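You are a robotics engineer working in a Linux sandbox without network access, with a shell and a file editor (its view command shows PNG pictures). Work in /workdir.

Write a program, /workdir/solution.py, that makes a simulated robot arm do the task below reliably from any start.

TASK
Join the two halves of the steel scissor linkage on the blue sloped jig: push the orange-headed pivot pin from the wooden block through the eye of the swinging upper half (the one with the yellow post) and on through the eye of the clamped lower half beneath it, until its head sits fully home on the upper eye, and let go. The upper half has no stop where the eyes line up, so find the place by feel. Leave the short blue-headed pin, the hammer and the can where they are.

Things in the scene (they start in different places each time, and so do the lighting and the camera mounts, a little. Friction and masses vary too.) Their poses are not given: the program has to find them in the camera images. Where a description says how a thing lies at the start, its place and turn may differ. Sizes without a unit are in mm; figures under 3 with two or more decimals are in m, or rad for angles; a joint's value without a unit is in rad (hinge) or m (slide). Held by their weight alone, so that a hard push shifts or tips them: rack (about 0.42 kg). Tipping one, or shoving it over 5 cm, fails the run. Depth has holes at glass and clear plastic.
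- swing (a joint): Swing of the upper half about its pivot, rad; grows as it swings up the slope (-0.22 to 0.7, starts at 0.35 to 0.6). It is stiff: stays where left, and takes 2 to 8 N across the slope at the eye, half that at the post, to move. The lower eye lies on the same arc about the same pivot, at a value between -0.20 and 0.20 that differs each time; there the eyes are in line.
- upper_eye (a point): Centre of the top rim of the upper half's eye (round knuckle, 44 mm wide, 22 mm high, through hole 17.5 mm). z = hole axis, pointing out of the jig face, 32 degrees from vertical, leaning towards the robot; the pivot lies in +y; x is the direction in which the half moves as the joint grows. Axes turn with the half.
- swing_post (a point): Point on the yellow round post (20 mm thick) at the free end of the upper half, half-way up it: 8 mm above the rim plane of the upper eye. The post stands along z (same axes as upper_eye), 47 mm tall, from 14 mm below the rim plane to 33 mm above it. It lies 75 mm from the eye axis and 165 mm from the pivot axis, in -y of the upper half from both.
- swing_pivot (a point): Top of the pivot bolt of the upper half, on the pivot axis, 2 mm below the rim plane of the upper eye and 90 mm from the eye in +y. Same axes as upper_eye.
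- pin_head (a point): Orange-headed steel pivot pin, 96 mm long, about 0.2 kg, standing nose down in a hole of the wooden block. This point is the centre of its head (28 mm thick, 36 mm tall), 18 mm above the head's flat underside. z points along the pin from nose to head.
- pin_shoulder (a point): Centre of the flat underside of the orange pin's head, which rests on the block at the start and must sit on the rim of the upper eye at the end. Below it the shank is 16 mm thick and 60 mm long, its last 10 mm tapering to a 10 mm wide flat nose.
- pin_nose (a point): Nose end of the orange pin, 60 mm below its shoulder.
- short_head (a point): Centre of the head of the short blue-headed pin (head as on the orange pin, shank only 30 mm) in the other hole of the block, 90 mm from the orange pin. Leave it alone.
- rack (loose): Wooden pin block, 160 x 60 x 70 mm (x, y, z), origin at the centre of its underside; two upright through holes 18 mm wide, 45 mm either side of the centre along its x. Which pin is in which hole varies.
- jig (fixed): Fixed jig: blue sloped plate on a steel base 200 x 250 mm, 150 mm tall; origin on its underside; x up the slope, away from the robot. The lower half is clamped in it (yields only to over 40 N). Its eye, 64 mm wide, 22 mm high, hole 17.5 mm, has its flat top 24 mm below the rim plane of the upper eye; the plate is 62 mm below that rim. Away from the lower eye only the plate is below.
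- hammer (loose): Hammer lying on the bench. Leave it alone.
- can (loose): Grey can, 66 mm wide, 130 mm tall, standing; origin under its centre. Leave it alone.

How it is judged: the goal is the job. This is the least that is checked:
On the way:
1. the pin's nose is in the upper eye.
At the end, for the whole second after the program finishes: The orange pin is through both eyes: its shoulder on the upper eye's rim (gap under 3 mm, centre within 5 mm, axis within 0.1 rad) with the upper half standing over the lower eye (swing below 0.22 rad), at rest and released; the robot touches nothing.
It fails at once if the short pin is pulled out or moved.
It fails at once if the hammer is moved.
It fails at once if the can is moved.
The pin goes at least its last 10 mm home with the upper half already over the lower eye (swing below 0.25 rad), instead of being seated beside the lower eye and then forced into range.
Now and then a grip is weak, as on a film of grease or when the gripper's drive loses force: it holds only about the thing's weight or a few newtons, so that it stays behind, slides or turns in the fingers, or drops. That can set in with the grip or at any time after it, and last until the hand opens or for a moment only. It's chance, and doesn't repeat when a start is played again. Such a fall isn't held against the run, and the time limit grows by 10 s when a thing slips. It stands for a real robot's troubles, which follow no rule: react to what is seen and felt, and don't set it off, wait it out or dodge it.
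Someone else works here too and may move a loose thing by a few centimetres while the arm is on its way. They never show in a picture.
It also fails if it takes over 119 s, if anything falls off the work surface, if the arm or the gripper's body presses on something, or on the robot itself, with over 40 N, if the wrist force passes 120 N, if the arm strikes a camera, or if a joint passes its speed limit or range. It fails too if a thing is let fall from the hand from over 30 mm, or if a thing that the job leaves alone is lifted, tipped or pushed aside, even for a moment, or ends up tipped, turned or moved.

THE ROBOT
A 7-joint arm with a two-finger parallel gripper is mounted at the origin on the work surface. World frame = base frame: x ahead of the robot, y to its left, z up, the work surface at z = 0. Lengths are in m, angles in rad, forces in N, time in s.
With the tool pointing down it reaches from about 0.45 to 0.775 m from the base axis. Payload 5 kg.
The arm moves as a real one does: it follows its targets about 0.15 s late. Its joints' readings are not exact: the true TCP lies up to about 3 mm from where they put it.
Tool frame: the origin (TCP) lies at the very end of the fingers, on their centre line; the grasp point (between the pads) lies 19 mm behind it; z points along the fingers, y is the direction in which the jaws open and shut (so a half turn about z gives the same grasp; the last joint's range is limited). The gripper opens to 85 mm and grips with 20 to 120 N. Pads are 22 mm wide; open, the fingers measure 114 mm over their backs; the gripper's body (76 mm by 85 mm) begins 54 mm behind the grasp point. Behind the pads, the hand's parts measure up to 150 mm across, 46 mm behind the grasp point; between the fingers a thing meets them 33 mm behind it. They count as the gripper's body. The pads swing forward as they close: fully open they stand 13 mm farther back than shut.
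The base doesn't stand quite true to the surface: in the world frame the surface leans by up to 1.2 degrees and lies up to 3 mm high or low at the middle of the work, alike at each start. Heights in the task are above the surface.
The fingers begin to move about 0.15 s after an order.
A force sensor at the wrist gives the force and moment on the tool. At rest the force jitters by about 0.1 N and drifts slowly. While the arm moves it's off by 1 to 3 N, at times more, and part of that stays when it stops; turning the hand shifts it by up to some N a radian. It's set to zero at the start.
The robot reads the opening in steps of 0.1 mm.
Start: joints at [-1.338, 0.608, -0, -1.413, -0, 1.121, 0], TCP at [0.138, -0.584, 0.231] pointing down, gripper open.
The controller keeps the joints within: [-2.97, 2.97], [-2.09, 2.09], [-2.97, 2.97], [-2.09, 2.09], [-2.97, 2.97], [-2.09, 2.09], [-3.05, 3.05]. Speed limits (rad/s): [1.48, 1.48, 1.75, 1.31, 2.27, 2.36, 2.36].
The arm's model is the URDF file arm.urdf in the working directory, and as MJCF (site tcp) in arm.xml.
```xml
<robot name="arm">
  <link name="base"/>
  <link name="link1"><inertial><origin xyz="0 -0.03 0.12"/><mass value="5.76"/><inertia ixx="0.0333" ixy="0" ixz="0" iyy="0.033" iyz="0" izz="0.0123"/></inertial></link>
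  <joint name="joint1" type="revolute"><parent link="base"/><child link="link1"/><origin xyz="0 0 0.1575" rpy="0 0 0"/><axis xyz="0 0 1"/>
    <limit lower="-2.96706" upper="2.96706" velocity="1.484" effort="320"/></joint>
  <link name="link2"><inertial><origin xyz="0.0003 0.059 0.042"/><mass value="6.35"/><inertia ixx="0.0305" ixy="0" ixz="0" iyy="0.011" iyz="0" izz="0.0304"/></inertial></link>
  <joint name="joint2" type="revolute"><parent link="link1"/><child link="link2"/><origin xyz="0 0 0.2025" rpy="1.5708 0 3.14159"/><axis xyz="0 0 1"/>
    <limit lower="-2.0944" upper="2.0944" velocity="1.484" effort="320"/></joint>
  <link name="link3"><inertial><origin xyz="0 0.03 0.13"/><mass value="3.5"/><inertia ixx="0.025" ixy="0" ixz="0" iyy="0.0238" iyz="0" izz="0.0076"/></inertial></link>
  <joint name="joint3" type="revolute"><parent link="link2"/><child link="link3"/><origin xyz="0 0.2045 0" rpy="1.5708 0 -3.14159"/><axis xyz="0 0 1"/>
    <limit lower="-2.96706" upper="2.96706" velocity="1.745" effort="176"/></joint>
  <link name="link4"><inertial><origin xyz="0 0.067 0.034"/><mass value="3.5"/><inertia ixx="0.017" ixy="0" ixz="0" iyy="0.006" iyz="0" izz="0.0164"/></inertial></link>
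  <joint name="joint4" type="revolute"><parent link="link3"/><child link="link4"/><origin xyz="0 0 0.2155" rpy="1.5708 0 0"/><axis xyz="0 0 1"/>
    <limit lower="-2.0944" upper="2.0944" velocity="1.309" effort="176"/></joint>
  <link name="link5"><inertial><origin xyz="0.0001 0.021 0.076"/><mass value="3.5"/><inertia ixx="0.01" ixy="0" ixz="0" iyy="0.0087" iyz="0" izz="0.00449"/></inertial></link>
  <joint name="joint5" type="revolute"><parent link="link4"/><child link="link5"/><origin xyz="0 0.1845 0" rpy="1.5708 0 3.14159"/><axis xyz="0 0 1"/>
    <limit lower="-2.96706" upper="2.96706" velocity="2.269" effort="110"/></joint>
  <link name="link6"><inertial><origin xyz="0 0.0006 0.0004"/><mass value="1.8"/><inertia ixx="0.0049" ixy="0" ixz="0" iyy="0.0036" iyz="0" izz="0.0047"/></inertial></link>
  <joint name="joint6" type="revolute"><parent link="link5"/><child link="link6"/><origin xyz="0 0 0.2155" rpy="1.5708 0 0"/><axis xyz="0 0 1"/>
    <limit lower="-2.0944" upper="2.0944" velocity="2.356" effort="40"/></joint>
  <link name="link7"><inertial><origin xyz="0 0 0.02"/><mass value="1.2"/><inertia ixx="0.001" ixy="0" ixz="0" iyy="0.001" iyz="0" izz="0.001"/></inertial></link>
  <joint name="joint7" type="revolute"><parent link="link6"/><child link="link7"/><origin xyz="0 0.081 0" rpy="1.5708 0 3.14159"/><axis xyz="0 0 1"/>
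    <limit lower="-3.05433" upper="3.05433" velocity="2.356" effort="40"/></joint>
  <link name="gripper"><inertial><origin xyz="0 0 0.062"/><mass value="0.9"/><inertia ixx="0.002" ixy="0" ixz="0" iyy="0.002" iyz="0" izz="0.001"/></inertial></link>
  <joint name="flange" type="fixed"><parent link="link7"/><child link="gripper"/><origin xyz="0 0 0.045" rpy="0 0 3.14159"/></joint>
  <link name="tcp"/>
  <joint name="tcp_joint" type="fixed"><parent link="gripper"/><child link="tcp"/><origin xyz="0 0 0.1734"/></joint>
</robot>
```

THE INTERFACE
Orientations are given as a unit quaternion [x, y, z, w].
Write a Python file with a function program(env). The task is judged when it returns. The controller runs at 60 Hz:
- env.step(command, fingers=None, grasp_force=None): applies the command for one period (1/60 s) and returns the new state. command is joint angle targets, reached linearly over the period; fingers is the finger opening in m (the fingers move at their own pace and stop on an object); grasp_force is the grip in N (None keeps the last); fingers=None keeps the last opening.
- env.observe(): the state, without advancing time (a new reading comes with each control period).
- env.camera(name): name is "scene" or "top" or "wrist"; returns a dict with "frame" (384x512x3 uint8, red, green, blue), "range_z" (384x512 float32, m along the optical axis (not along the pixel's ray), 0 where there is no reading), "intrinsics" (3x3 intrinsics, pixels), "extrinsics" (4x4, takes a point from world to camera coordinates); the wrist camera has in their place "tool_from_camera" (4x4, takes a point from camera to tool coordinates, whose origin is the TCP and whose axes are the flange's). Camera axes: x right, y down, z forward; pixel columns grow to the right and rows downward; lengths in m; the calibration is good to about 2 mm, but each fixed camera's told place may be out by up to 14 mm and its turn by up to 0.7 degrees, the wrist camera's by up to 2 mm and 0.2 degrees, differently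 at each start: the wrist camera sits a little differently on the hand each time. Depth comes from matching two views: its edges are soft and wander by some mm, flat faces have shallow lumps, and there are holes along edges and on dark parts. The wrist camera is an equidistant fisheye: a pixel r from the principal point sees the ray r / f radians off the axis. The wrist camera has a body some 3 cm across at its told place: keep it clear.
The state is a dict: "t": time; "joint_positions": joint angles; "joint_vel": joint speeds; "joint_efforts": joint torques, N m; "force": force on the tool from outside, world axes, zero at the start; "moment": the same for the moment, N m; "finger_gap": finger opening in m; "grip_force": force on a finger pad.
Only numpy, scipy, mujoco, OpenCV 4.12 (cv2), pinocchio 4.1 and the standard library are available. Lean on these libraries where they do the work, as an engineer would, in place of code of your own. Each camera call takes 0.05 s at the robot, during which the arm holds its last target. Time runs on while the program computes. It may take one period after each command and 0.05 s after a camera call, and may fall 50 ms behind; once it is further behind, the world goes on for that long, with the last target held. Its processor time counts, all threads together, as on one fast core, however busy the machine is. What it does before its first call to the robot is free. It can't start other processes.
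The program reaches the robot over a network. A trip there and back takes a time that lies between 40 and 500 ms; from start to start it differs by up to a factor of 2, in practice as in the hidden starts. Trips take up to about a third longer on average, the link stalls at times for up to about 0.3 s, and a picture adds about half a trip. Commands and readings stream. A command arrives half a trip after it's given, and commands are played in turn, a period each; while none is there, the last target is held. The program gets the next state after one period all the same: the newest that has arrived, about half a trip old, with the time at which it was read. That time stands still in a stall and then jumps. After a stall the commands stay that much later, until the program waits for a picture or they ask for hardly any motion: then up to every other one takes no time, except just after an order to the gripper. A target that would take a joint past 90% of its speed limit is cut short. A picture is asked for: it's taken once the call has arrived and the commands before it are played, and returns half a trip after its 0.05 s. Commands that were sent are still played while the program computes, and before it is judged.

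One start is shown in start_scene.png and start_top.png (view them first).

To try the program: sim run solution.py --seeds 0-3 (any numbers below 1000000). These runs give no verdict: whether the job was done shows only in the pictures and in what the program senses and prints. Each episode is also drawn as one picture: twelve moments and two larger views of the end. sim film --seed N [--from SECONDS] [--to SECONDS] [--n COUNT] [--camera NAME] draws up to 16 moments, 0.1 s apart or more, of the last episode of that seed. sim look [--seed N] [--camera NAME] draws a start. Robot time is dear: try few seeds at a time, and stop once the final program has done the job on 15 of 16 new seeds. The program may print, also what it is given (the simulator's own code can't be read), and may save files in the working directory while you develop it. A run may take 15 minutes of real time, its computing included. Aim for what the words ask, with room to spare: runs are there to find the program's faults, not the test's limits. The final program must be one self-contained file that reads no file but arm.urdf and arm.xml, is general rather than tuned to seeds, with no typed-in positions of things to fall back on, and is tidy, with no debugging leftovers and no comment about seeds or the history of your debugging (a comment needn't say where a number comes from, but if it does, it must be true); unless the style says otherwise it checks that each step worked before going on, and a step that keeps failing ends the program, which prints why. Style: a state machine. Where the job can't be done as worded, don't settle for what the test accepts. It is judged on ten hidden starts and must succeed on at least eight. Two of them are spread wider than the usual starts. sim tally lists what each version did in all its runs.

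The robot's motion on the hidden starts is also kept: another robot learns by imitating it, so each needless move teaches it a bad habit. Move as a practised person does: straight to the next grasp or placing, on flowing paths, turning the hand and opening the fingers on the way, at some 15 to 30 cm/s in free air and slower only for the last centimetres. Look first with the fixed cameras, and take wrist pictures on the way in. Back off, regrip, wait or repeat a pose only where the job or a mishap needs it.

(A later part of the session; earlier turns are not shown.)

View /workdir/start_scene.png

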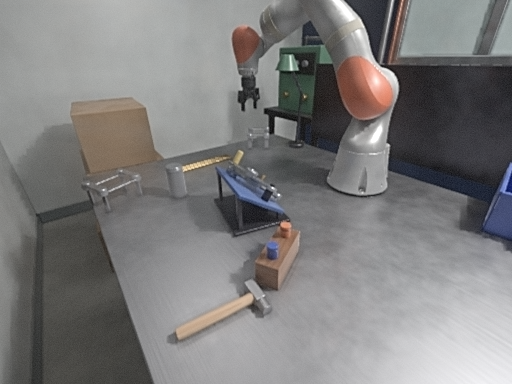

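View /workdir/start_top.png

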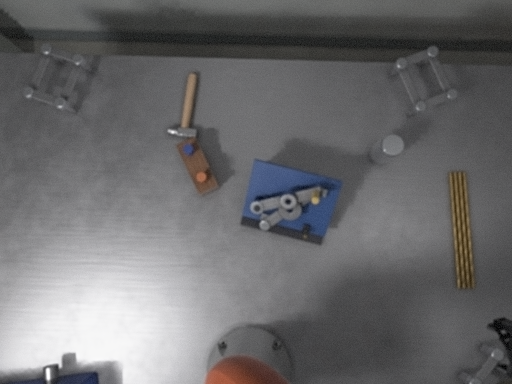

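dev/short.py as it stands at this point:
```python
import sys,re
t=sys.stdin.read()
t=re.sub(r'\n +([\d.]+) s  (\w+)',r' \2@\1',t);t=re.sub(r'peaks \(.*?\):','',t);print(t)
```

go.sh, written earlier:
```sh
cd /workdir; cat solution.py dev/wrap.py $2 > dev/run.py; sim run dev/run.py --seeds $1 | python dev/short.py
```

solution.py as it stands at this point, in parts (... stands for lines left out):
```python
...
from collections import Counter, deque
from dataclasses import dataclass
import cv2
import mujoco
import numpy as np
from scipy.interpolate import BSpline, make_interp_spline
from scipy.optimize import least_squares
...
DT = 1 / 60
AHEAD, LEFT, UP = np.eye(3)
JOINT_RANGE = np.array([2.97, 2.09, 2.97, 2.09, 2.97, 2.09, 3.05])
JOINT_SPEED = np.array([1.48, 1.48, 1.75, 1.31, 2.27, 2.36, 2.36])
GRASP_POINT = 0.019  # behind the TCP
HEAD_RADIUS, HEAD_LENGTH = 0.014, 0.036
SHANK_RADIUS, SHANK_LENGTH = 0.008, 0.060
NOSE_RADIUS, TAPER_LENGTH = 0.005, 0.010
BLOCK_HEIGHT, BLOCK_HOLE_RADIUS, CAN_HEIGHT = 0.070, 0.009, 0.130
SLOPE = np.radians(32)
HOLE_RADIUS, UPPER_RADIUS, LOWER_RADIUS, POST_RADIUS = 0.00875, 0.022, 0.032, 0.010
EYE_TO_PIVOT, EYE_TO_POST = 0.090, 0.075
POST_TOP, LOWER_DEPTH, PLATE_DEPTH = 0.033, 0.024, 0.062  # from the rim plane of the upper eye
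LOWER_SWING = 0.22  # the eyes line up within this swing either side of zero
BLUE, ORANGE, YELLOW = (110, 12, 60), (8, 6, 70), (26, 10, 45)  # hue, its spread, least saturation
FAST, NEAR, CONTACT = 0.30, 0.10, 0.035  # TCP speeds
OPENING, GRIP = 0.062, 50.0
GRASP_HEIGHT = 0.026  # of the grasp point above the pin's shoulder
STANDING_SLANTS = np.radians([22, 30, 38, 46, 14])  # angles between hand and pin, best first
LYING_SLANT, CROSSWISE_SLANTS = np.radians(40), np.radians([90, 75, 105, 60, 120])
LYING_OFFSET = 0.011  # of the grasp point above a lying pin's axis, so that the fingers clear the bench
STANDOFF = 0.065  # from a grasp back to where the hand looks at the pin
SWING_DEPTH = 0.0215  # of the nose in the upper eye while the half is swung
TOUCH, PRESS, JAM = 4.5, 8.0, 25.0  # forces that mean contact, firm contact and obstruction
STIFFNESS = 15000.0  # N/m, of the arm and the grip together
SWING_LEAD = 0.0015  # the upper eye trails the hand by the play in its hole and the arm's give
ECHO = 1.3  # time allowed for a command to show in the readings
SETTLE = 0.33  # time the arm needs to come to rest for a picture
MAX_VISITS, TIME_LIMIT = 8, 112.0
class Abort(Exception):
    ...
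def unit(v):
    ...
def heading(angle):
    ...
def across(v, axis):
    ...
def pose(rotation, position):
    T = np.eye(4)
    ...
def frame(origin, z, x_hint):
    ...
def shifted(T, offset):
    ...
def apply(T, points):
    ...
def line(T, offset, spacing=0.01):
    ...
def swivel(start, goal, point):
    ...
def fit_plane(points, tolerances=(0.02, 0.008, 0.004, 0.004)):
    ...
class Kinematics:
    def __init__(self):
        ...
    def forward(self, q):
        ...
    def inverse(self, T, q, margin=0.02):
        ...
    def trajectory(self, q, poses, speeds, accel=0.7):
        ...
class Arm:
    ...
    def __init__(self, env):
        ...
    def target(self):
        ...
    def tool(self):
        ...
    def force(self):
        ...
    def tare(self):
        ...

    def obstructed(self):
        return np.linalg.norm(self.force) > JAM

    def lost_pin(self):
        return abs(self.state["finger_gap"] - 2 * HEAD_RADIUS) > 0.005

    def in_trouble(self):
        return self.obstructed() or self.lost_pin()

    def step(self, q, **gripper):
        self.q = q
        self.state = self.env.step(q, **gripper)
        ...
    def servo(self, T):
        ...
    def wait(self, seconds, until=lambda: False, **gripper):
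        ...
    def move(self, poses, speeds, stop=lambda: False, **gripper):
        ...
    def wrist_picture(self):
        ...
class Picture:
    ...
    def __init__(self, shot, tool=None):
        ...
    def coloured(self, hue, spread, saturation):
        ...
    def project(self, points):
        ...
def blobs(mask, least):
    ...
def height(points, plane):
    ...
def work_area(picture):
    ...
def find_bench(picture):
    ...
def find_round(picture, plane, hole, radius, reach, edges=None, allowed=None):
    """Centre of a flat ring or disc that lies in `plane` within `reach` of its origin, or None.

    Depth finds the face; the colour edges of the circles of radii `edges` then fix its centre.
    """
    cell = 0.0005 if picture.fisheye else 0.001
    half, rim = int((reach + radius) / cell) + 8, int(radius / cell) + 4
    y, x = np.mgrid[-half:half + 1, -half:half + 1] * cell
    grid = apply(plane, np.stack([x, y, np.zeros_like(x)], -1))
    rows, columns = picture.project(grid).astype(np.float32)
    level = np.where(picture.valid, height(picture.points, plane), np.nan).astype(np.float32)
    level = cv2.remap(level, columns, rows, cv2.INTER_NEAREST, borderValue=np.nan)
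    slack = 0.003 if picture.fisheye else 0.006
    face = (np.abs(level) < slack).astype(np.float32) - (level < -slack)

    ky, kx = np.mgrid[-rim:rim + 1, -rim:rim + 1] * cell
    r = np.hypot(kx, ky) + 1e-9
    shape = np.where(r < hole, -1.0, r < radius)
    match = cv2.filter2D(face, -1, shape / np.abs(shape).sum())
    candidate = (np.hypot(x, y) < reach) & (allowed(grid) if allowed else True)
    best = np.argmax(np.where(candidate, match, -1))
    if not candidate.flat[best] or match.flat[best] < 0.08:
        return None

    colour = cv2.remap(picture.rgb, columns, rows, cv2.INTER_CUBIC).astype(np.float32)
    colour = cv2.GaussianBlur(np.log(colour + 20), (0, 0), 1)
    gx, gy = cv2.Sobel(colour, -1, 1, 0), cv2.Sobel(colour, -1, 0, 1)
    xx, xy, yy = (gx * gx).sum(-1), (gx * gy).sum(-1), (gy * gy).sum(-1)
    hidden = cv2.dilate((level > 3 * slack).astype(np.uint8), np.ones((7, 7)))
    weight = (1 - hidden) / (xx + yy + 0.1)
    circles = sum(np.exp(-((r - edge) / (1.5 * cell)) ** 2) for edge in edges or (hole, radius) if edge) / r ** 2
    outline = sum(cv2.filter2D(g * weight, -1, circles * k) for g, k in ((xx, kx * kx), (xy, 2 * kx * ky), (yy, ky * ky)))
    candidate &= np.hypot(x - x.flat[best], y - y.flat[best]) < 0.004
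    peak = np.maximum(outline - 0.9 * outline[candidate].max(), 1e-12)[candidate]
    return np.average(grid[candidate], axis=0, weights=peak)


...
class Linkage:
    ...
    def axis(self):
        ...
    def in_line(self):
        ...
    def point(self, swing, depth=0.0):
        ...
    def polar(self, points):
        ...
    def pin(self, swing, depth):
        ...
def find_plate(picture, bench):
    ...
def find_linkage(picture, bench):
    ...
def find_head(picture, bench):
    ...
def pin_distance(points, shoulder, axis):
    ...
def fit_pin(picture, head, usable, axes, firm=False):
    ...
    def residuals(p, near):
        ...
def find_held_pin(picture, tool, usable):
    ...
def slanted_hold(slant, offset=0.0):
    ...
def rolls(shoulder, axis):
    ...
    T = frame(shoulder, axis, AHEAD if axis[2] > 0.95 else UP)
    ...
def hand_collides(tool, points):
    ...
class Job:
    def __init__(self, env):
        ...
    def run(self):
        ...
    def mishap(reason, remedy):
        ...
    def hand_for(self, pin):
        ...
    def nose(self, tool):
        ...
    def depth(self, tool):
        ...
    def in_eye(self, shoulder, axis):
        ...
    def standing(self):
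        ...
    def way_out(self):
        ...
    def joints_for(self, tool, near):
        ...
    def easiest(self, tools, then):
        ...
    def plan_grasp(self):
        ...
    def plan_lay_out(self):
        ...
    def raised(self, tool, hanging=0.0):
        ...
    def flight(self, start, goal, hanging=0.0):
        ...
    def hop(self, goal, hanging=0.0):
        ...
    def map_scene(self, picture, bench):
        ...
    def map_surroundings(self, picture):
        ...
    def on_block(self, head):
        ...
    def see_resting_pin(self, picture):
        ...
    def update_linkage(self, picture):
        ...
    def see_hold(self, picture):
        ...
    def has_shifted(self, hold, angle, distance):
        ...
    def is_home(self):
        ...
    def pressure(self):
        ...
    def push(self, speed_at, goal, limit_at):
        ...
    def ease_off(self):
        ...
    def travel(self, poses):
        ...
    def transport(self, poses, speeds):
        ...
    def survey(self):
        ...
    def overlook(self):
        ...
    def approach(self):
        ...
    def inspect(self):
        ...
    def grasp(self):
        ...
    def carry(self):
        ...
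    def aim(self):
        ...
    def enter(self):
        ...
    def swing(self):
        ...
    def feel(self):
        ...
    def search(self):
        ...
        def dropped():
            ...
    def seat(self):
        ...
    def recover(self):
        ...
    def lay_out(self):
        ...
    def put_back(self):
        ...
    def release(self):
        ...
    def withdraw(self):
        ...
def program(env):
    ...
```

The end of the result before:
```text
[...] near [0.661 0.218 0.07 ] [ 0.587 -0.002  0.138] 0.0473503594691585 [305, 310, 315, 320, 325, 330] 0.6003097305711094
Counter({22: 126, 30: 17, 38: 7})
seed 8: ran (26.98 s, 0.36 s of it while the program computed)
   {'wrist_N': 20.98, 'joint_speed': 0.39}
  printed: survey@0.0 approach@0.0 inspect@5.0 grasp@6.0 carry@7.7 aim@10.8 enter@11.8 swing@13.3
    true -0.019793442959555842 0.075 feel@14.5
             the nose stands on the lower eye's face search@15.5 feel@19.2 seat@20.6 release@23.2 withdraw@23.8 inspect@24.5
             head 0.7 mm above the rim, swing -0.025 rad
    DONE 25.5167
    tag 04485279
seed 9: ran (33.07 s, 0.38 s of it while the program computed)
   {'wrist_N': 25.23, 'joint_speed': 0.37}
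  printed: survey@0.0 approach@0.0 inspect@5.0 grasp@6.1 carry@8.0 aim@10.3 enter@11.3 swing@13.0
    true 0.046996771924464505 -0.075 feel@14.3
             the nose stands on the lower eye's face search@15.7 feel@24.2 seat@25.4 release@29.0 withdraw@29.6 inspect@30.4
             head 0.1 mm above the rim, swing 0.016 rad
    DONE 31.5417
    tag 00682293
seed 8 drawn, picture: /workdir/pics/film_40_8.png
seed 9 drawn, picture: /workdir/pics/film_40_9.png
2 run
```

```bash
cd /workdir; cat > dev/f_mv.py <<'E'
def _enter(s):
    if s.name=='approach' and s.n['approach']==1:
        a=int(abs(s.D['pics'][0][2]['extrinsics'][0,3])*1e8)%628/100;print('dir',a);s.job.pin=s.job.pin[0]+.045*heading(a),s.job.pin[1]
E
bash dev/go.sh 20-22 dev/f_mv.py; sed -n '/^class Job/,$p' solution.py; awk 'length>120{print FILENAME": "FNR}' solution.py; wc -l solution.py
```

```text
seed 20: ran (25.49 s, 0.38 s of it while the program computed)
   {'wrist_N': 36.63, 'joint_speed': 0.42}
  printed: survey@0.0 approach@0.0
    dir 4.06 inspect@5.1 grasp@6.2 carry@8.4 aim@11.1 enter@12.3 swing@13.9 feel@15.7 seat@17.9 release@21.0 withdraw@21.8 inspect@22.5
             head 0.2 mm above the rim, swing -0.135 rad
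    DONE 23.9417
    tag 04067334
seed 21: ran (24.17 s, 0.38 s of it while the program computed)
   {'wrist_N': 23.18, 'joint_speed': 0.36}
  printed: survey@0.0 approach@0.0
    dir 3.29 inspect@5.1 grasp@6.0 carry@8.1 aim@10.9 enter@11.9 swing@13.5 feel@15.3 seat@17.4 release@20.3 withdraw@20.9 inspect@21.6
             head 0.4 mm above the rim, swing -0.206 rad
    DONE 22.65
    tag 00823637
seed 22: ran (24.45 s, 0.37 s of it while the program computed)
   {'wrist_N': 29.95, 'joint_speed': 0.41}
  printed: survey@0.0 approach@0.0
    dir 4.8 inspect@5.1 grasp@6.1 carry@8.4 aim@11.5 enter@12.5 swing@14.1 feel@15.2 seat@17.3 release@20.4 withdraw@21.0 inspect@21.8
             head 0.2 mm above the rim, swing -0.012 rad
    DONE 22.9333
    tag 00627852
seed 20 drawn, picture: /workdir/pics/film_43_20.png
seed 21 drawn, picture: /workdir/pics/film_43_21.png
seed 22 drawn, picture: /workdir/pics/film_43_22.png
3 run

class Job:
    def __init__(self, env):
        self.env, self.arm = env, Arm(env)
        self.bench = self.linkage = None
        self.pin = None  # shoulder and axis of the pin where it rests
        self.socket = None  # mouth of the pin's hole in the block
        self.hold = None  # pose of the held pin in tool coordinates
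        self.clutter = None  # points on all that stood on the bench at the start
        self.jig_shape = None  # points on the jig, in the linkage's frame
        self.surroundings = deque(maxlen=3)  # points around the pin from the latest wrist pictures

    def run(self):
        state, visits = self.survey, Counter()
        while state:
            name = state.__name__
            visits[name] += 1
            if visits[name] > MAX_VISITS:
                raise Abort(f"'{name}' has been tried {MAX_VISITS} times")
            if self.arm.state["t"] > TIME_LIMIT:
                raise Abort(f"no time is left for '{name}'")
            print(f"{self.arm.state['t']:5.1f} s  {name}")
            state = state()

    @staticmethod
    def mishap(reason, remedy):
        print(f"         {reason}")
        return remedy

    # Planning

    def hand_for(self, pin):
        return pin @ np.linalg.inv(self.hold)

    def nose(self, tool):
        return apply(tool @ self.hold, -SHANK_LENGTH * UP)

    def depth(self, tool):
        return -height(self.nose(tool), self.linkage.frame)

    def in_eye(self, shoulder, axis):
        nose = shoulder - SHANK_LENGTH * axis - self.linkage.point(self.linkage.swing)
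        return (nose @ self.linkage.axis < -0.003 and axis @ self.linkage.axis > 0.85
                and np.linalg.norm(across(nose, self.linkage.axis)) < HOLE_RADIUS)

    def standing(self):
        return self.pin[1][2] > 0.8 or self.in_eye(*self.pin)

    def way_out(self):
        """Direction in which the resting pin is left or lifted."""
        return self.pin[1] if self.standing() else UP

    def joints_for(self, tool, near):
        """Joint angles for a tool pose, well clear of limits and singularities, or None."""
        q = self.arm.kin.inverse(tool, near, margin=0.08)
        return q if q is not None and q[3] < -0.6 and q[5] > 0.25 else None

    def easiest(self, tools, then):
        """The free tool pose with the least joint travel to it and on to the joint angles `then`, or None."""
        obstacles = np.vstack([apply(self.linkage.frame, self.jig_shape), *self.surroundings])
        options = []
        for tool in tools:
            q = self.joints_for(tool, then)
            if q is not None:
                options.append((np.linalg.norm(q - self.arm.q) + 1.5 * np.linalg.norm(q - then), tool))
        for _, tool in sorted(options, key=lambda option: option[0]):
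            way_down = [shifted(tool, rise * UP) for rise in (0.12, 0.08, 0.04, 0)]
            if all(self.arm.kin.inverse(T, then) is not None and not hand_collides(T, obstacles) for T in way_down):
                return tool
        return None

    def plan_grasp(self):
        """Tool pose on the resting pin, with the least slant that lets the arm push it home.

        A fallen pin that allows no such grasp is taken from above, to be laid out anew.
        """
        pins = rolls(*self.pin)
        if self.standing():
            holds = [slanted_hold(slant) for slant in STANDING_SLANTS]
        else:
            pins = [pins[-1], pins[0], pins[1]]
            holds = [slanted_hold(LYING_SLANT, LYING_OFFSET)]
        for self.hold in holds:
            q_home = self.joints_for(self.hand_for(self.linkage.pin(-LOWER_SWING, SHANK_LENGTH)), self.arm.q)
            grasp = None if q_home is None else self.easiest(map(self.hand_for, pins), q_home)
            if grasp is not None:
                return grasp
        for slant in [] if self.standing() else CROSSWISE_SLANTS:
            for half_turn in (np.eye(4), np.diag([-1.0, -1, 1, 1])):
                self.hold = half_turn @ slanted_hold(slant, LYING_OFFSET)
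                grasp = self.easiest(map(self.hand_for, pins), self.arm.q)
                if grasp is not None:
                    return grasp
        raise Abort("no grasp of the pin is both within reach and clear of the things around it")

    def plan_lay_out(self):
        """Tool pose that lays the held pin on the nearest clear spot, turned to allow a slanted grasp."""
        up, regrip = self.bench[:3, 2], np.linalg.inv(slanted_hold(LYING_SLANT, LYING_OFFSET))
        spots = [reach * heading(angle) for reach in (0.5, 0.56, 0.62) for angle in np.arange(-1.0, 1.15, 0.1)]
        for spot in sorted(spots, key=lambda spot: np.linalg.norm(spot - self.arm.target[:3, 3])):
            if np.linalg.norm((self.clutter - spot)[:, :2], axis=1).min() < 0.13:
                continue
            spot = spot + (HEAD_RADIUS + 0.004 - height(spot, self.bench)) * up
            pins = [frame(spot, unit(across(heading(angle), up)), up) for angle in np.arange(0, 2 * np.pi, 0.26)]
            good = np.array([self.joints_for(pin @ regrip, self.arm.q) is not None
                             and not hand_collides(pin @ regrip, self.clutter) for pin in pins])
            good &= np.roll(good, 1) & np.roll(good, -1)
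            tool = self.easiest([self.hand_for(pins[k]) for k in np.flatnonzero(good)], self.arm.q)
            if tool is not None:
                return tool
        raise Abort("there is no clear spot on which to turn the fallen pin")

    def raised(self, tool, hanging=0.0):
        """The tool pose, lifted as far as needed to clear the jig and whatever stands on the bench."""
        eye = self.linkage.point(self.linkage.swing)
        floor = np.interp(np.linalg.norm(tool[:2, 3] - eye[:2]), [0.14, 0.36], [eye[2] + 0.11, CAN_HEIGHT + 0.04])
        return shifted(tool, max(floor + hanging - tool[2, 3], 0) * UP)

    def flight(self, start, goal, hanging=0.0):
        """Guide poses from start to goal at a safe height."""
        kin = self.arm.kin
        ends = [kin.inverse(T, self.arm.q) for T in (start, goal)]
        if any(q is None for q in ends):
            raise Abort(f"the way to {np.round(goal[:3, 3], 3)} is out of reach")
        count = 2 + int(max(np.linalg.norm(goal[:3, 3] - start[:3, 3]) / 0.12, np.abs(ends[1] - ends[0]).max()))
        return [self.raised(kin.forward(q), hanging) for q in np.linspace(*ends, count)[1:-1]] + [goal]

    def hop(self, goal, hanging=0.0):
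        """A flight that starts straight up and ends straight down, for places among other things."""
        start = self.arm.target
        crest, descent = self.raised(start, hanging), self.raised(goal, hanging)
        return (line(start, (crest - start)[:3, 3], 0.05) + self.flight(crest, descent, hanging)
                + line(descent, (goal - descent)[:3, 3], 0.05))

    # Sight

    def map_scene(self, picture, bench):
        self.bench, self.linkage = bench, find_linkage(picture, bench)
        if self.linkage is not None:
            self.clutter = picture.points[work_area(picture) & (height(picture.points, bench) > 0.012)]
            local = apply(np.linalg.inv(self.linkage.frame), self.clutter)
            self.jig_shape = local[np.all(np.abs(local + EYE_TO_PIVOT * LEFT) < 0.135, axis=1)]

    def map_surroundings(self, picture):
        """Note what stands around the pin, leaving out the hand itself and blurred depth edges."""
        depth = height(picture.points, picture.camera).astype(np.float32)
        sharp = picture.valid & (cv2.morphologyEx(depth, cv2.MORPH_GRADIENT, np.ones((3, 3))) < 0.008)
        points = picture.points[sharp][::7]
        local = apply(np.linalg.inv(self.arm.tool), points)
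        hand = (np.abs(local[:, 0]) < 0.05) & (np.abs(local[:, 1]) < 0.085) & (local[:, 2] < 0.01)
        nearby = np.linalg.norm(points - self.pin[0], axis=1) < 0.25
        self.surroundings.append(points[nearby & ~hand & (pin_distance(points, *self.pin) > 0.008)])

    def on_block(self, head):
        return abs(height(head.mean(0), self.bench) - BLOCK_HEIGHT - 0.8 * HEAD_LENGTH) < 0.014

    def see_resting_pin(self, picture):
        """Shoulder and axis of the pin in the upper eye, in the block or fallen, or None."""
        head, level = find_head(picture, self.bench), height(picture.points, self.bench)
        if head is None:
            return None
        if np.linalg.norm((self.arm.tool[:3, 3] - self.linkage.point(0))[:2]) < 0.15:
            self.update_linkage(picture)
        over_rim = height(picture.points, self.linkage.frame)
        if np.linalg.norm(head.mean(0) - self.linkage.point(self.linkage.swing)) < 0.1:
            pin = fit_pin(picture, head, over_rim > 0.003, [self.linkage.axis])
            if pin and self.in_eye(*pin):
                return pin
        elif self.on_block(head):
            pin = fit_pin(picture, head, level > BLOCK_HEIGHT + 0.01, [self.bench[:3, 2]], firm=True)
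            if pin and height(pin[0], self.bench) > BLOCK_HEIGHT - 0.005:
                self.socket = pin[0]
                return pin
        axes = [unit(heading(angle) + rise * UP) for angle in np.arange(0, 2 * np.pi, 0.1)
                for rise in (-0.6, -0.3, 0, 0.3, 0.6)]
        return fit_pin(picture, head, (level > 0.007) & (np.abs(over_rim + PLATE_DEPTH) > 0.004), axes + [UP])

    def update_linkage(self, picture):
        """Take the linkage from a wrist picture; False if it cannot be made out."""
        seen = find_linkage(picture, self.bench)
        if seen is None:
            return False
        if seen.lower is None:
            seen.lower = self.linkage.lower
        self.linkage = seen
        return seen.lower is not None

    def see_hold(self, picture):
        return find_held_pin(picture, self.arm.tool, height(picture.points, self.linkage.frame) > 0.003)

    def has_shifted(self, hold, angle, distance):
        return hold[:3, 2] @ self.hold[:3, 2] < np.cos(angle) or np.linalg.norm((hold - self.hold)[:3, 3]) > distance

    def is_home(self):
        linkage = self.linkage
        gap = height(self.pin[0], linkage.frame)
        print(f"         head {1000 * gap:.1f} mm above the rim, swing {linkage.swing:.3f} rad")
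        return gap < 0.0018 and linkage.in_line()

    # Touch

    def pressure(self):
        return self.arm.force @ self.linkage.axis

    def push(self, speed_at, goal, limit_at):
        """Feed the pin along the holes, giving way to side forces.

        True once the nose is read to be `goal` deep, False if the axial force passes its limit
        first. Speed and limit are functions of the nose's depth.
        """
        arm, axis = self.arm, self.linkage.axis
        tool, speed = arm.target, 0.0
        for _ in range(round(12 / DT)):
            depth = self.depth(arm.tool)
            if self.pressure() > limit_at(depth) or arm.in_trouble():
                break
            if depth > goal:
                return True
            speed = min(speed + 0.1 * DT, speed_at(self.depth(tool)))
            tool[:3, 3] -= speed * DT * axis
            side = across(arm.force, axis)
            excess = np.linalg.norm(side) - 3.0
            if excess > 0 and depth > LOWER_DEPTH:
                # Aiming from the pose at which the force was read keeps the delayed loop stable.
                relaxed = arm.tool[:3, 3] + unit(side) * excess / STIFFNESS
                tool[:3, 3] += 3 * DT * across(relaxed - tool[:3, 3], axis)
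            arm.servo(tool)
        self.ease_off()
        return False

    def ease_off(self):
        """Take back the feed that ran on past a contact, leaving a light touch."""
        arm, axis = self.arm, self.linkage.axis
        tool = arm.target
        overrun = self.depth(tool) - self.depth(arm.tool) + max(self.pressure() - PRESS, 0) / STIFFNESS
        for T in line(tool, overrun * axis, spacing=0.001):
            arm.servo(T)

    # Free motion

    def travel(self, poses):
        if not self.arm.move(poses, FAST, self.arm.obstructed, fingers=OPENING):
            raise Abort("the hand met something on its way to the pin")

    def transport(self, poses, speeds):
        """Move with the pin in hand; False if it is lost on the way."""
        if not self.arm.move(poses, speeds, self.arm.in_trouble) and not self.arm.lost_pin():
            raise Abort("the carried pin met something")
        return not self.arm.lost_pin()

    # States

    def survey(self):
        """Find the jig and the pin with the fixed cameras."""
        head = None
        for name in ("top", "scene"):
            picture = Picture(self.env.camera(name))
            bench = find_bench(picture)
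            if self.linkage is None:
                self.map_scene(picture, bench)
            if head is None:
                head = find_head(picture, bench)
            if self.linkage is not None and head is not None:
                self.pin = head.mean(0) - 0.8 * HEAD_LENGTH * UP, self.bench[:3, 2]
                return self.approach if self.on_block(head) else self.overlook
        return self.mishap(f"the {'jig' if self.linkage is None else 'orange pin'} is not in sight", self.survey)

    def overlook(self):
        """Bring the wrist camera high over a fallen pin."""
        outward, reach = unit(across(self.pin[0], UP)), np.linalg.norm(self.pin[0][:2])
        self.travel(self.hop(self.raised(frame(np.clip(reach, 0.44, 0.7) * outward + 0.2 * UP, -UP, outward))))
        return self.inspect

    def approach(self):
        view = shifted(self.plan_grasp(), STANDOFF * self.way_out())
        self.travel(self.flight(self.arm.target, view) if self.standing() else self.hop(view))
        return self.inspect

    def inspect(self):
        """See with the wrist camera how the pin rests. The job ends here once the pin is seen to be home."""
        picture = self.arm.wrist_picture()
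        self.arm.tare()
        self.bench = find_bench(picture)
        self.pin = self.see_resting_pin(picture)
        if self.pin is None:
            return self.mishap("the wrist camera cannot make out the pin", self.survey)
        if self.in_eye(*self.pin) and self.is_home():
            return None
        self.map_surroundings(picture)
        return self.grasp

    def grasp(self):
        arm = self.arm
        grasp, out = self.plan_grasp(), self.way_out()
        above = shifted(grasp, 0.045 * out)
        aside = np.linalg.norm(across((above - arm.target)[:3, 3], out))
        if aside > 0.08 or np.linalg.norm(cv2.Rodrigues(above[:3, :3].T @ arm.target[:3, :3])[0]) > 0.7:
            return self.approach
        lead_in = [shifted(grasp, STANDOFF * out), above] if aside > 0.025 else [above]
        descent = line(above, -0.045 * out)
        if not arm.move(lead_in + descent, [FAST] * len(lead_in) + [NEAR] * len(descent), arm.obstructed):
            arm.move([arm.tool], NEAR)
            return self.mishap("the fingers met something", self.withdraw)
        arm.wait(ECHO + 1, lambda: arm.state["grip_force"] > 0.7 * GRIP or arm.state["finger_gap"] < 0.02,
                 fingers=0.0, grasp_force=GRIP)
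        if arm.lost_pin() or arm.state["grip_force"] < 0.5 * GRIP:
            return self.mishap("the fingers have no firm hold on the head", self.release)
        if self.in_eye(*self.pin):
            return self.aim
        return self.carry if -self.hold[2, 2] > np.cos(CROSSWISE_SLANTS.min() - 0.1) else self.lay_out

    def carry(self):
        """Draw the pin out and bring it to where the wrist camera sees it beside both eyes."""
        arm, linkage = self.arm, self.linkage
        view = shifted(self.hand_for(linkage.pin(linkage.swing, -0.045)), 0.022 * linkage.frame[:3, 1])
        if self.standing():
            lift = line(arm.target, (SHANK_LENGTH + 0.005) * self.way_out())
            crest = shifted(lift[-1], max(view[2, 3] - lift[-1][2, 3], 0.04) * UP)
            poses, speeds = lift + [crest, shifted(view, 0.03 * UP), view], [1.5 * NEAR] * len(lift) + [FAST] * 3
        else:
            poses, speeds = self.hop(view, hanging=0.04), FAST
        return self.aim if self.transport(poses, speeds) else self.recover

    def aim(self):
        """Measure the held pin and the eyes in one picture, so that calibration errors cancel."""
        arm = self.arm
        picture = arm.wrist_picture()
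        if arm.lost_pin():
            return self.recover
        from_eye = self.depth(arm.tool) > 0
        if not from_eye:
            arm.tare()
            if not self.update_linkage(picture):
                self.transport([shifted(arm.target, 0.015 * self.linkage.axis)], NEAR)
                return self.mishap("the eyes cannot be made out", self.aim)
        hold = self.see_hold(picture)
        if hold is None:
            return self.mishap("the pin cannot be made out in the fingers", self.aim)
        slipped, self.hold = self.has_shifted(hold, 0.15, 0.009), hold
        if slipped and not from_eye:
            return self.mishap("the pin has shifted in the fingers", self.put_back)
        return self.seat if self.linkage.in_line() and self.depth(arm.tool) > LOWER_DEPTH + TAPER_LENGTH else self.enter

    def enter(self):
        """Set the nose into the upper eye, just short of the lower eye's level."""
        arm, linkage = self.arm, self.linkage
        goal = self.hand_for(linkage.pin(linkage.swing, SWING_DEPTH))
        if self.depth(arm.target) > 0:
            poses, speeds = swivel(arm.target, goal, apply(self.hold, -SHANK_LENGTH * UP)), CONTACT
        else:
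            poses = [shifted(goal, (SWING_DEPTH + gap) * linkage.axis) for gap in (0.022, 0.008, 0.002, -0.01)] + [goal]
            speeds = [1.5 * NEAR, NEAR, NEAR, CONTACT, CONTACT]
        entered = (arm.move(poses, speeds, arm.in_trouble)
                   and arm.wait(ECHO, lambda: self.depth(arm.tool) > TAPER_LENGTH / 2 or arm.in_trouble()))
        if arm.lost_pin():
            return self.mishap("the pin has slipped out of the fingers", self.release)
        if not entered or arm.obstructed():
            arm.move([shifted(arm.tool, (self.depth(arm.tool) + 0.04) * linkage.axis)], NEAR)
            return self.mishap("the nose did not enter the upper eye", self.aim)
        return self.swing

    def swing(self):
        """Lead the upper half by the pin along its arc until it stands over the lower eye."""
        arm, linkage = self.arm, self.linkage
        end = linkage.lower + np.sign(linkage.lower - linkage.swing) * SWING_LEAD / EYE_TO_PIVOT
        arc = [self.hand_for(linkage.pin(swing, SWING_DEPTH)) for swing in np.linspace(linkage.swing, end, 12)[1:]]
        if not arm.move(arc, CONTACT, arm.in_trouble):
            arm.move([arm.tool], NEAR)
            return self.mishap("the upper half did not follow the hand", self.release)
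        return self.feel

    def feel(self):
        """Lower the nose gently: it either sinks into the lower hole or meets the face beside it."""
        if self.push(lambda depth: np.interp(depth - LOWER_DEPTH, [-0.001, 0.0003], [0.008, 0.002]),
                     LOWER_DEPTH + 0.0022, lambda depth: TOUCH):
            return self.seat
        if self.arm.lost_pin():
            return self.mishap("the pin has slipped out of the fingers", self.release)
        return self.mishap("the nose stands on the lower eye's face", self.search)

    def search(self):
        """Slide the nose along the arc under light pressure until it drops into the hole."""
        arm, linkage = self.arm, self.linkage
        hold = self.see_hold(arm.wrist_picture())
        if hold is None or self.has_shifted(hold, 0.07, 0.003):
            return self.mishap("the pin has shifted in the fingers", self.release)
        depth = self.depth(arm.target) + np.clip((1.4 * PRESS - self.pressure()) / STIFFNESS, -0.002, 0.002)
        swing = start = linkage.polar(self.nose(arm.target))[0]
        arm.move([self.hand_for(linkage.pin(swing, depth))], CONTACT)
        if not arm.wait(ECHO, lambda: self.pressure() > 0.8 * PRESS):
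            return self.mishap("the pin gives way in the fingers", self.release)

        def dropped():
            return self.pressure() < 0.7 * TOUCH or arm.in_trouble()

        for end in (max(start - 0.1, -LOWER_SWING), min(start + 0.14, LOWER_SWING + 0.02)):
            arc = [self.hand_for(linkage.pin(s, depth)) for s in np.linspace(swing, end, 6)[1:]]
            if not arm.move(arc, 0.005, dropped) or arm.wait(ECHO, dropped):
                if arm.in_trouble():
                    break
                edge = linkage.polar(self.nose(arm.tool))[0]
                middle = edge + np.sign(end - swing) * 0.7 * (HOLE_RADIUS - NOSE_RADIUS) / EYE_TO_PIVOT
                arm.move([self.hand_for(linkage.pin(middle, depth))], CONTACT)
                return self.feel
            swing = end
        return self.mishap("the lower hole was not felt", self.release)

    def seat(self):
        """Push the pin through until its shoulder is felt on the rim."""
        stages = [LOWER_DEPTH + 0.003, LOWER_DEPTH + TAPER_LENGTH, SHANK_LENGTH - 0.0045, SHANK_LENGTH - 0.0005]
        self.push(lambda depth: np.interp(depth, stages, [0.005, 0.025, 0.025, 0.0012]), SHANK_LENGTH + 0.003,
                  lambda depth: PRESS if depth > SHANK_LENGTH - 0.002 else 2 * PRESS)
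        if self.depth(self.arm.tool) < SHANK_LENGTH - 0.002:
            return self.mishap("the pin stopped short of home", self.release)
        return self.release

    def recover(self):
        """Open the empty fingers and give the pin that left them a moment to come to rest."""
        self.arm.wait(0.4, fingers=OPENING)
        return self.mishap("the pin has slipped out of the fingers", self.inspect)

    def lay_out(self):
        """Lay a pin that had to be taken crosswise down where it can be gripped at a slant."""
        tool = self.plan_lay_out()
        poses = self.hop(shifted(tool, 0.02 * UP), hanging=0.02)
        return self.release if self.transport(poses + [tool], [FAST] * len(poses) + [CONTACT]) else self.recover

    def put_back(self):
        """Stand a pin that has shifted in the fingers back in the block, to grip it afresh."""
        arm, up = self.arm, self.bench[:3, 2]
        pins = [] if self.socket is None else rolls(self.socket + 0.02 * up, up)
        tool = self.easiest(map(self.hand_for, pins), arm.q)
        if tool is None:
            raise Abort("the pin cannot be stood in the block as it sits in the fingers")
        view = shifted(tool, (SHANK_LENGTH + 0.035) * up)
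        self.transport(self.flight(arm.target, view, hanging=0.03), FAST)
        picture = arm.wrist_picture()
        if arm.lost_pin():
            return self.recover
        arm.tare()
        top = frame(self.socket, up, AHEAD)
        hold = find_held_pin(picture, arm.tool, height(picture.points, top) > 0.01)
        socket = find_round(picture, top, BLOCK_HOLE_RADIUS, 0.016, 0.055, edges=[BLOCK_HOLE_RADIUS])
        if hold is None or socket is None:
            return self.mishap("the pin or its hole in the block cannot be made out", self.put_back)
        self.hold = hold
        above = self.hand_for(frame(socket + (SHANK_LENGTH + 0.02) * up, up, (arm.tool @ hold)[:3, 0]))
        descent = line(above, -min(SHANK_LENGTH + 0.018, height(above[:3, 3], top) - 0.012) * up)
        if not arm.move([shifted(above, 0.025 * up), above] + descent, [NEAR] * 2 + [CONTACT] * len(descent),
                        lambda: np.linalg.norm(arm.force) > PRESS) and height(self.nose(arm.tool), top) > -0.03:
            arm.move([shifted(above, 0.025 * up)], NEAR)
            return self.mishap("the nose missed the block's hole", self.put_back)
        return self.release

    def release(self):
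        arm = self.arm
        pin = arm.target @ self.hold
        self.pin = pin[:3, 3], pin[:3, 2]
        if not arm.wait(ECHO + 1, lambda: arm.state["finger_gap"] > 2 * HEAD_RADIUS + 0.004 and arm.state["grip_force"] < 5,
                        fingers=OPENING):
            raise Abort("the fingers do not open")
        return self.withdraw

    def withdraw(self):
        self.arm.move(line(self.arm.target, STANDOFF * self.way_out()), 2 * NEAR)
        return self.inspect


def program(env):
    try:
        Job(env).run()
        print("Done: the pin is home through both eyes.")
    except Abort as reason:
        print(f"Stopped: {reason}.")
solution.py: 339
solution.py: 962
977 solution.py
```

```bash
cd /workdir; python - <<'E'
exec(open('dev/ed.py').read())
r('''    outline = sum(cv2.filter2D(g * weight, -1, circles * k) for g, k in (''','''    outline = sum(cv2.filter2D(g * weight, -1, circles * k)
                  for g, k in (''')
r('''        if not arm.wait(ECHO + 1, lambda: arm.state["finger_gap"] > 2 * HEAD_RADIUS + 0.004 and arm.state["grip_force"] < 5,
                        fingers=OPENING):''','''        if not arm.wait(ECHO + 1, arm.has_let_go, fingers=OPENING):''')
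r('''    def in_trouble(self):''','''    def has_let_go(self):
        return self.state["finger_gap"] > 2 * HEAD_RADIUS + 0.004 and self.state["grip_force"] < 5

    def in_trouble(self):''')
E
sim run solution.py --seeds 1000-1015 | python dev/short.py | sed 's/survey@0.0 approach@0.0//'
```

```text
seed 1000: ran (24.05 s, 0.33 s of it while the program computed)
   {'wrist_N': 30.34, 'joint_speed': 0.48}
  printed:  inspect@5.0 grasp@6.2 carry@8.2 aim@10.6 enter@11.7 swing@13.4 feel@15.0 seat@17.1 release@19.7 withdraw@20.5 inspect@21.2
             head 0.3 mm above the rim, swing 0.032 rad
    Done: the pin is home through both eyes.
seed 1001: ran (25.56 s, 0.32 s of it while the program computed)
   {'wrist_N': 30.8, 'joint_speed': 0.43}
  printed:  inspect@5.2 grasp@6.3 carry@8.3 aim@11.6 enter@12.6 swing@14.2 feel@16.2 seat@18.3 release@21.3 withdraw@22.1 inspect@22.8
             head 0.2 mm above the rim, swing -0.128 rad
    Done: the pin is home through both eyes.
seed 1002: ran (24.38 s, 0.33 s of it while the program computed)
   {'wrist_N': 32.39, 'joint_speed': 0.4}
  printed:  inspect@4.6 grasp@5.8 carry@7.8 aim@10.1 enter@11.3 swing@12.9 feel@14.7 seat@16.8 release@19.9 withdraw@20.7 inspect@21.5
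             head 0.2 mm above the rim, swing -0.169 rad
    Done: the pin is home through both eyes.
seed 1003: ran (23.41 s, 0.29 s of it while the program computed)
   {'wrist_N': 24.16, 'joint_speed': 0.39}
  printed:  inspect@4.8 grasp@6.0 carry@8.0 aim@10.1 enter@11.3 swing@13.0 feel@14.0 seat@16.1 release@19.1 withdraw@19.8 inspect@20.6
             head 0.2 mm above the rim, swing 0.117 rad
    Done: the pin is home through both eyes.
seed 1004: ran (25.55 s, 0.27 s of it while the program computed)
   {'wrist_N': 31.73, 'joint_speed': 0.41}
  printed:  inspect@5.3 grasp@6.4 carry@8.4 aim@11.2 enter@12.4 swing@14.0 feel@15.7 seat@17.9 release@21.3 withdraw@22.0 inspect@22.8
             head -0.1 mm above the rim, swing -0.135 rad
    Done: the pin is home through both eyes.
seed 1005: ran (1.89 s)
   {'wrist_N': 0.04, 'joint_speed': 0.0}
  printed: 
    Stopped: no grasp of the pin is both within reach and clear of the things around it.
seed 1006: ran (25.52 s, 0.28 s of it while the program computed)
   {'wrist_N': 29.28, 'joint_speed': 0.42}
  printed:  inspect@5.4 grasp@6.6 carry@8.6 aim@11.6 enter@12.8 swing@14.7 feel@15.8 seat@17.9 release@21.1 withdraw@21.9 inspect@22.7
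             head -0.0 mm above the rim, swing 0.099 rad
    Done: the pin is home through both eyes.
seed 1007: ran (29.42 s, 0.35 s of it while the program computed)
   {'wrist_N': 28.23, 'joint_speed': 0.33}
  printed:  inspect@4.6 grasp@5.7 carry@7.6 recover@9.0
             the pin has slipped out of the fingers inspect@9.4 grasp@10.5 carry@13.0 aim@15.2 enter@16.3 swing@18.0 feel@19.8 seat@21.9 release@25.2 withdraw@25.9 inspect@26.7
             head -0.1 mm above the rim, swing -0.015 rad
    Done: the pin is home through both eyes.
seed 1008: ran (23.12 s, 0.28 s of it while the program computed)
   {'wrist_N': 24.02, 'joint_speed': 0.43}
  printed:  inspect@5.1 grasp@6.0 carry@7.9 aim@10.8 enter@11.7 swing@13.3 feel@14.5 seat@16.5 release@19.4 withdraw@19.9 inspect@20.6
             head 0.2 mm above the rim, swing -0.038 rad
    Done: the pin is home through both eyes.
seed 1009: ran (22.73 s, 0.28 s of it while the program computed)
   {'wrist_N': 27.52, 'joint_speed': 0.48}
  printed:  inspect@4.5 grasp@5.5 carry@7.4 aim@9.6 enter@10.7 swing@12.3 feel@13.4 seat@15.4 release@18.6 withdraw@19.3 inspect@20.1
             head 0.2 mm above the rim, swing 0.055 rad
    Done: the pin is home through both eyes.
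seed 1010: ran (23.95 s, 0.27 s of it while the program computed)
   {'wrist_N': 25.23, 'joint_speed': 0.35}
  printed:  inspect@5.3 grasp@6.2 carry@8.0 aim@10.8 enter@11.7 swing@13.3 feel@15.3 seat@17.3 release@20.1 withdraw@20.7 inspect@21.4
             head 0.2 mm above the rim, swing -0.111 rad
    Done: the pin is home through both eyes.
seed 1011: ran (25.27 s, 0.32 s of it while the program computed)
   {'wrist_N': 31.34, 'joint_speed': 0.31}
  printed:  inspect@5.2 grasp@6.4 carry@8.4 aim@11.2 enter@12.4 swing@14.1 feel@15.2 seat@17.3 release@21.0 withdraw@21.7 inspect@22.4
             head -0.2 mm above the rim, swing 0.037 rad
    Done: the pin is home through both eyes.
seed 1012: ran (23.08 s, 0.34 s of it while the program computed)
   {'wrist_N': 24.86, 'joint_speed': 0.6}
  printed:  inspect@4.9 grasp@5.9 carry@7.7 aim@10.1 enter@11.0 swing@12.5 feel@14.3 seat@16.3 release@19.2 withdraw@19.8 inspect@20.5
             head -0.0 mm above the rim, swing -0.079 rad
    Done: the pin is home through both eyes.
seed 1013: ran (24.12 s, 0.28 s of it while the program computed)
   {'wrist_N': 24.56, 'joint_speed': 0.38}
  printed:  inspect@4.8 grasp@5.8 carry@7.6 aim@10.4 enter@11.4 swing@13.0 feel@14.7 seat@16.7 release@20.2 withdraw@20.8 inspect@21.6
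             head -0.2 mm above the rim, swing -0.100 rad
    Done: the pin is home through both eyes.
seed 1014: ran (24.85 s, 0.28 s of it while the program computed)
   {'wrist_N': 31.48, 'joint_speed': 0.38}
  printed:  inspect@5.2 grasp@6.3 carry@8.2 aim@11.3 enter@12.5 swing@14.2 feel@15.2 seat@17.3 release@20.6 withdraw@21.3 inspect@22.0
             head -0.0 mm above the rim, swing 0.193 rad
    Done: the pin is home through both eyes.
seed 1015: ran (22.56 s, 0.28 s of it while the program computed)
   {'wrist_N': 21.98, 'joint_speed': 0.33}
  printed:  inspect@4.8 grasp@5.8 carry@7.6 aim@9.7 enter@10.7 swing@12.3 feel@13.4 seat@15.5 release@18.6 withdraw@19.2 inspect@19.9
             head -0.1 mm above the rim, swing 0.139 rad
    Done: the pin is home through both eyes.
seed 1000 drawn, picture: /workdir/pics/film_59_1000.png
seed 1001 drawn, picture: /workdir/pics/film_59_1001.png
seed 1002 drawn, picture: /workdir/pics/film_59_1002.png
seed 1003 drawn, picture: /workdir/pics/film_59_1003.png
seed 1004 drawn, picture: /workdir/pics/film_59_1004.png
seed 1006 drawn, picture: /workdir/pics/film_59_1006.png
seed 1007 drawn, picture: /workdir/pics/film_59_1007.png
seed 1008 drawn, picture: /workdir/pics/film_59_1008.png
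seed 1009 drawn, picture: /workdir/pics/film_59_1009.png
seed 1010 drawn, picture: /workdir/pics/film_59_1010.png
seed 1011 drawn, picture: /workdir/pics/film_59_1011.png
seed 1012 drawn, picture: /workdir/pics/film_59_1012.png
seed 1013 drawn, picture: /workdir/pics/film_59_1013.png
seed 1014 drawn, picture: /workdir/pics/film_59_1014.png
seed 1015 drawn, picture: /workdir/pics/film_59_1015.png
16 run
```

```bash
cd /workdir; bash dev/go.sh 1005 | tee /tmp/o; T=$(grep -o 'tag [0-9]*' /tmp/o | cut -c5-); cat > dev/t3.py <<E
import sys;sys.path.insert(0,'.')
from solution import *
import pickle
np.set_printoptions(precision=3,suppress=True)
D=pickle.load(open('data/r$T.pkl','rb'));P=Picture(D['pics'][0][2]);b=find_bench(P);l=find_linkage(P,b);print(l,l.point(0),find_head(P,b).mean(0))
cv2.imwrite('pics/a.png',cv2.resize(P.rgb[...,::-1],None,fx=2,fy=2))
k=Kinematics();q=D['pics'][0][3]['joint_positions']
for s in STANDING_SLANTS: print(k.inverse(l.pin(-.22,.06)@np.linalg.inv(slanted_hold(s)),q,-1))
E
python dev/t3.py
```

View /workdir/pics/a.png

```text
seed 1005: ran (1.96 s, 0.07 s of it while the program computed)
   {'wrist_N': 0.04, 'joint_speed': 0.0}
  printed: survey@0.0 approach@0.0
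    ABORT no grasp of the pin is both within reach and clear of the things around it
    tag 02806749
1 run

Linkage(frame=array([[ 0.812,  0.273, -0.516,  0.411],
       [-0.227,  0.962,  0.153,  0.002],
       [ 0.538, -0.007,  0.843,  0.136],
       [ 0.   ,  0.   ,  0.   ,  1.   ]]), swing=np.float64(0.4396104129618551), lower=np.float64(0.0453465434057449)) [ 0.387 -0.084  0.136] [0.355 0.354 0.094]
[-0.186  0.26   0.    -2.339 -0.066  0.361  0.15 ]
[-0.196  0.314  0.    -2.235 -0.02   0.55   0.098]
[-0.204  0.381  0.    -2.13   0.     0.727  0.073]
[-0.21   0.458  0.    -2.025  0.011  0.894  0.059]
[-0.174  0.225  0.    -2.441 -0.251  0.159  0.344]
```

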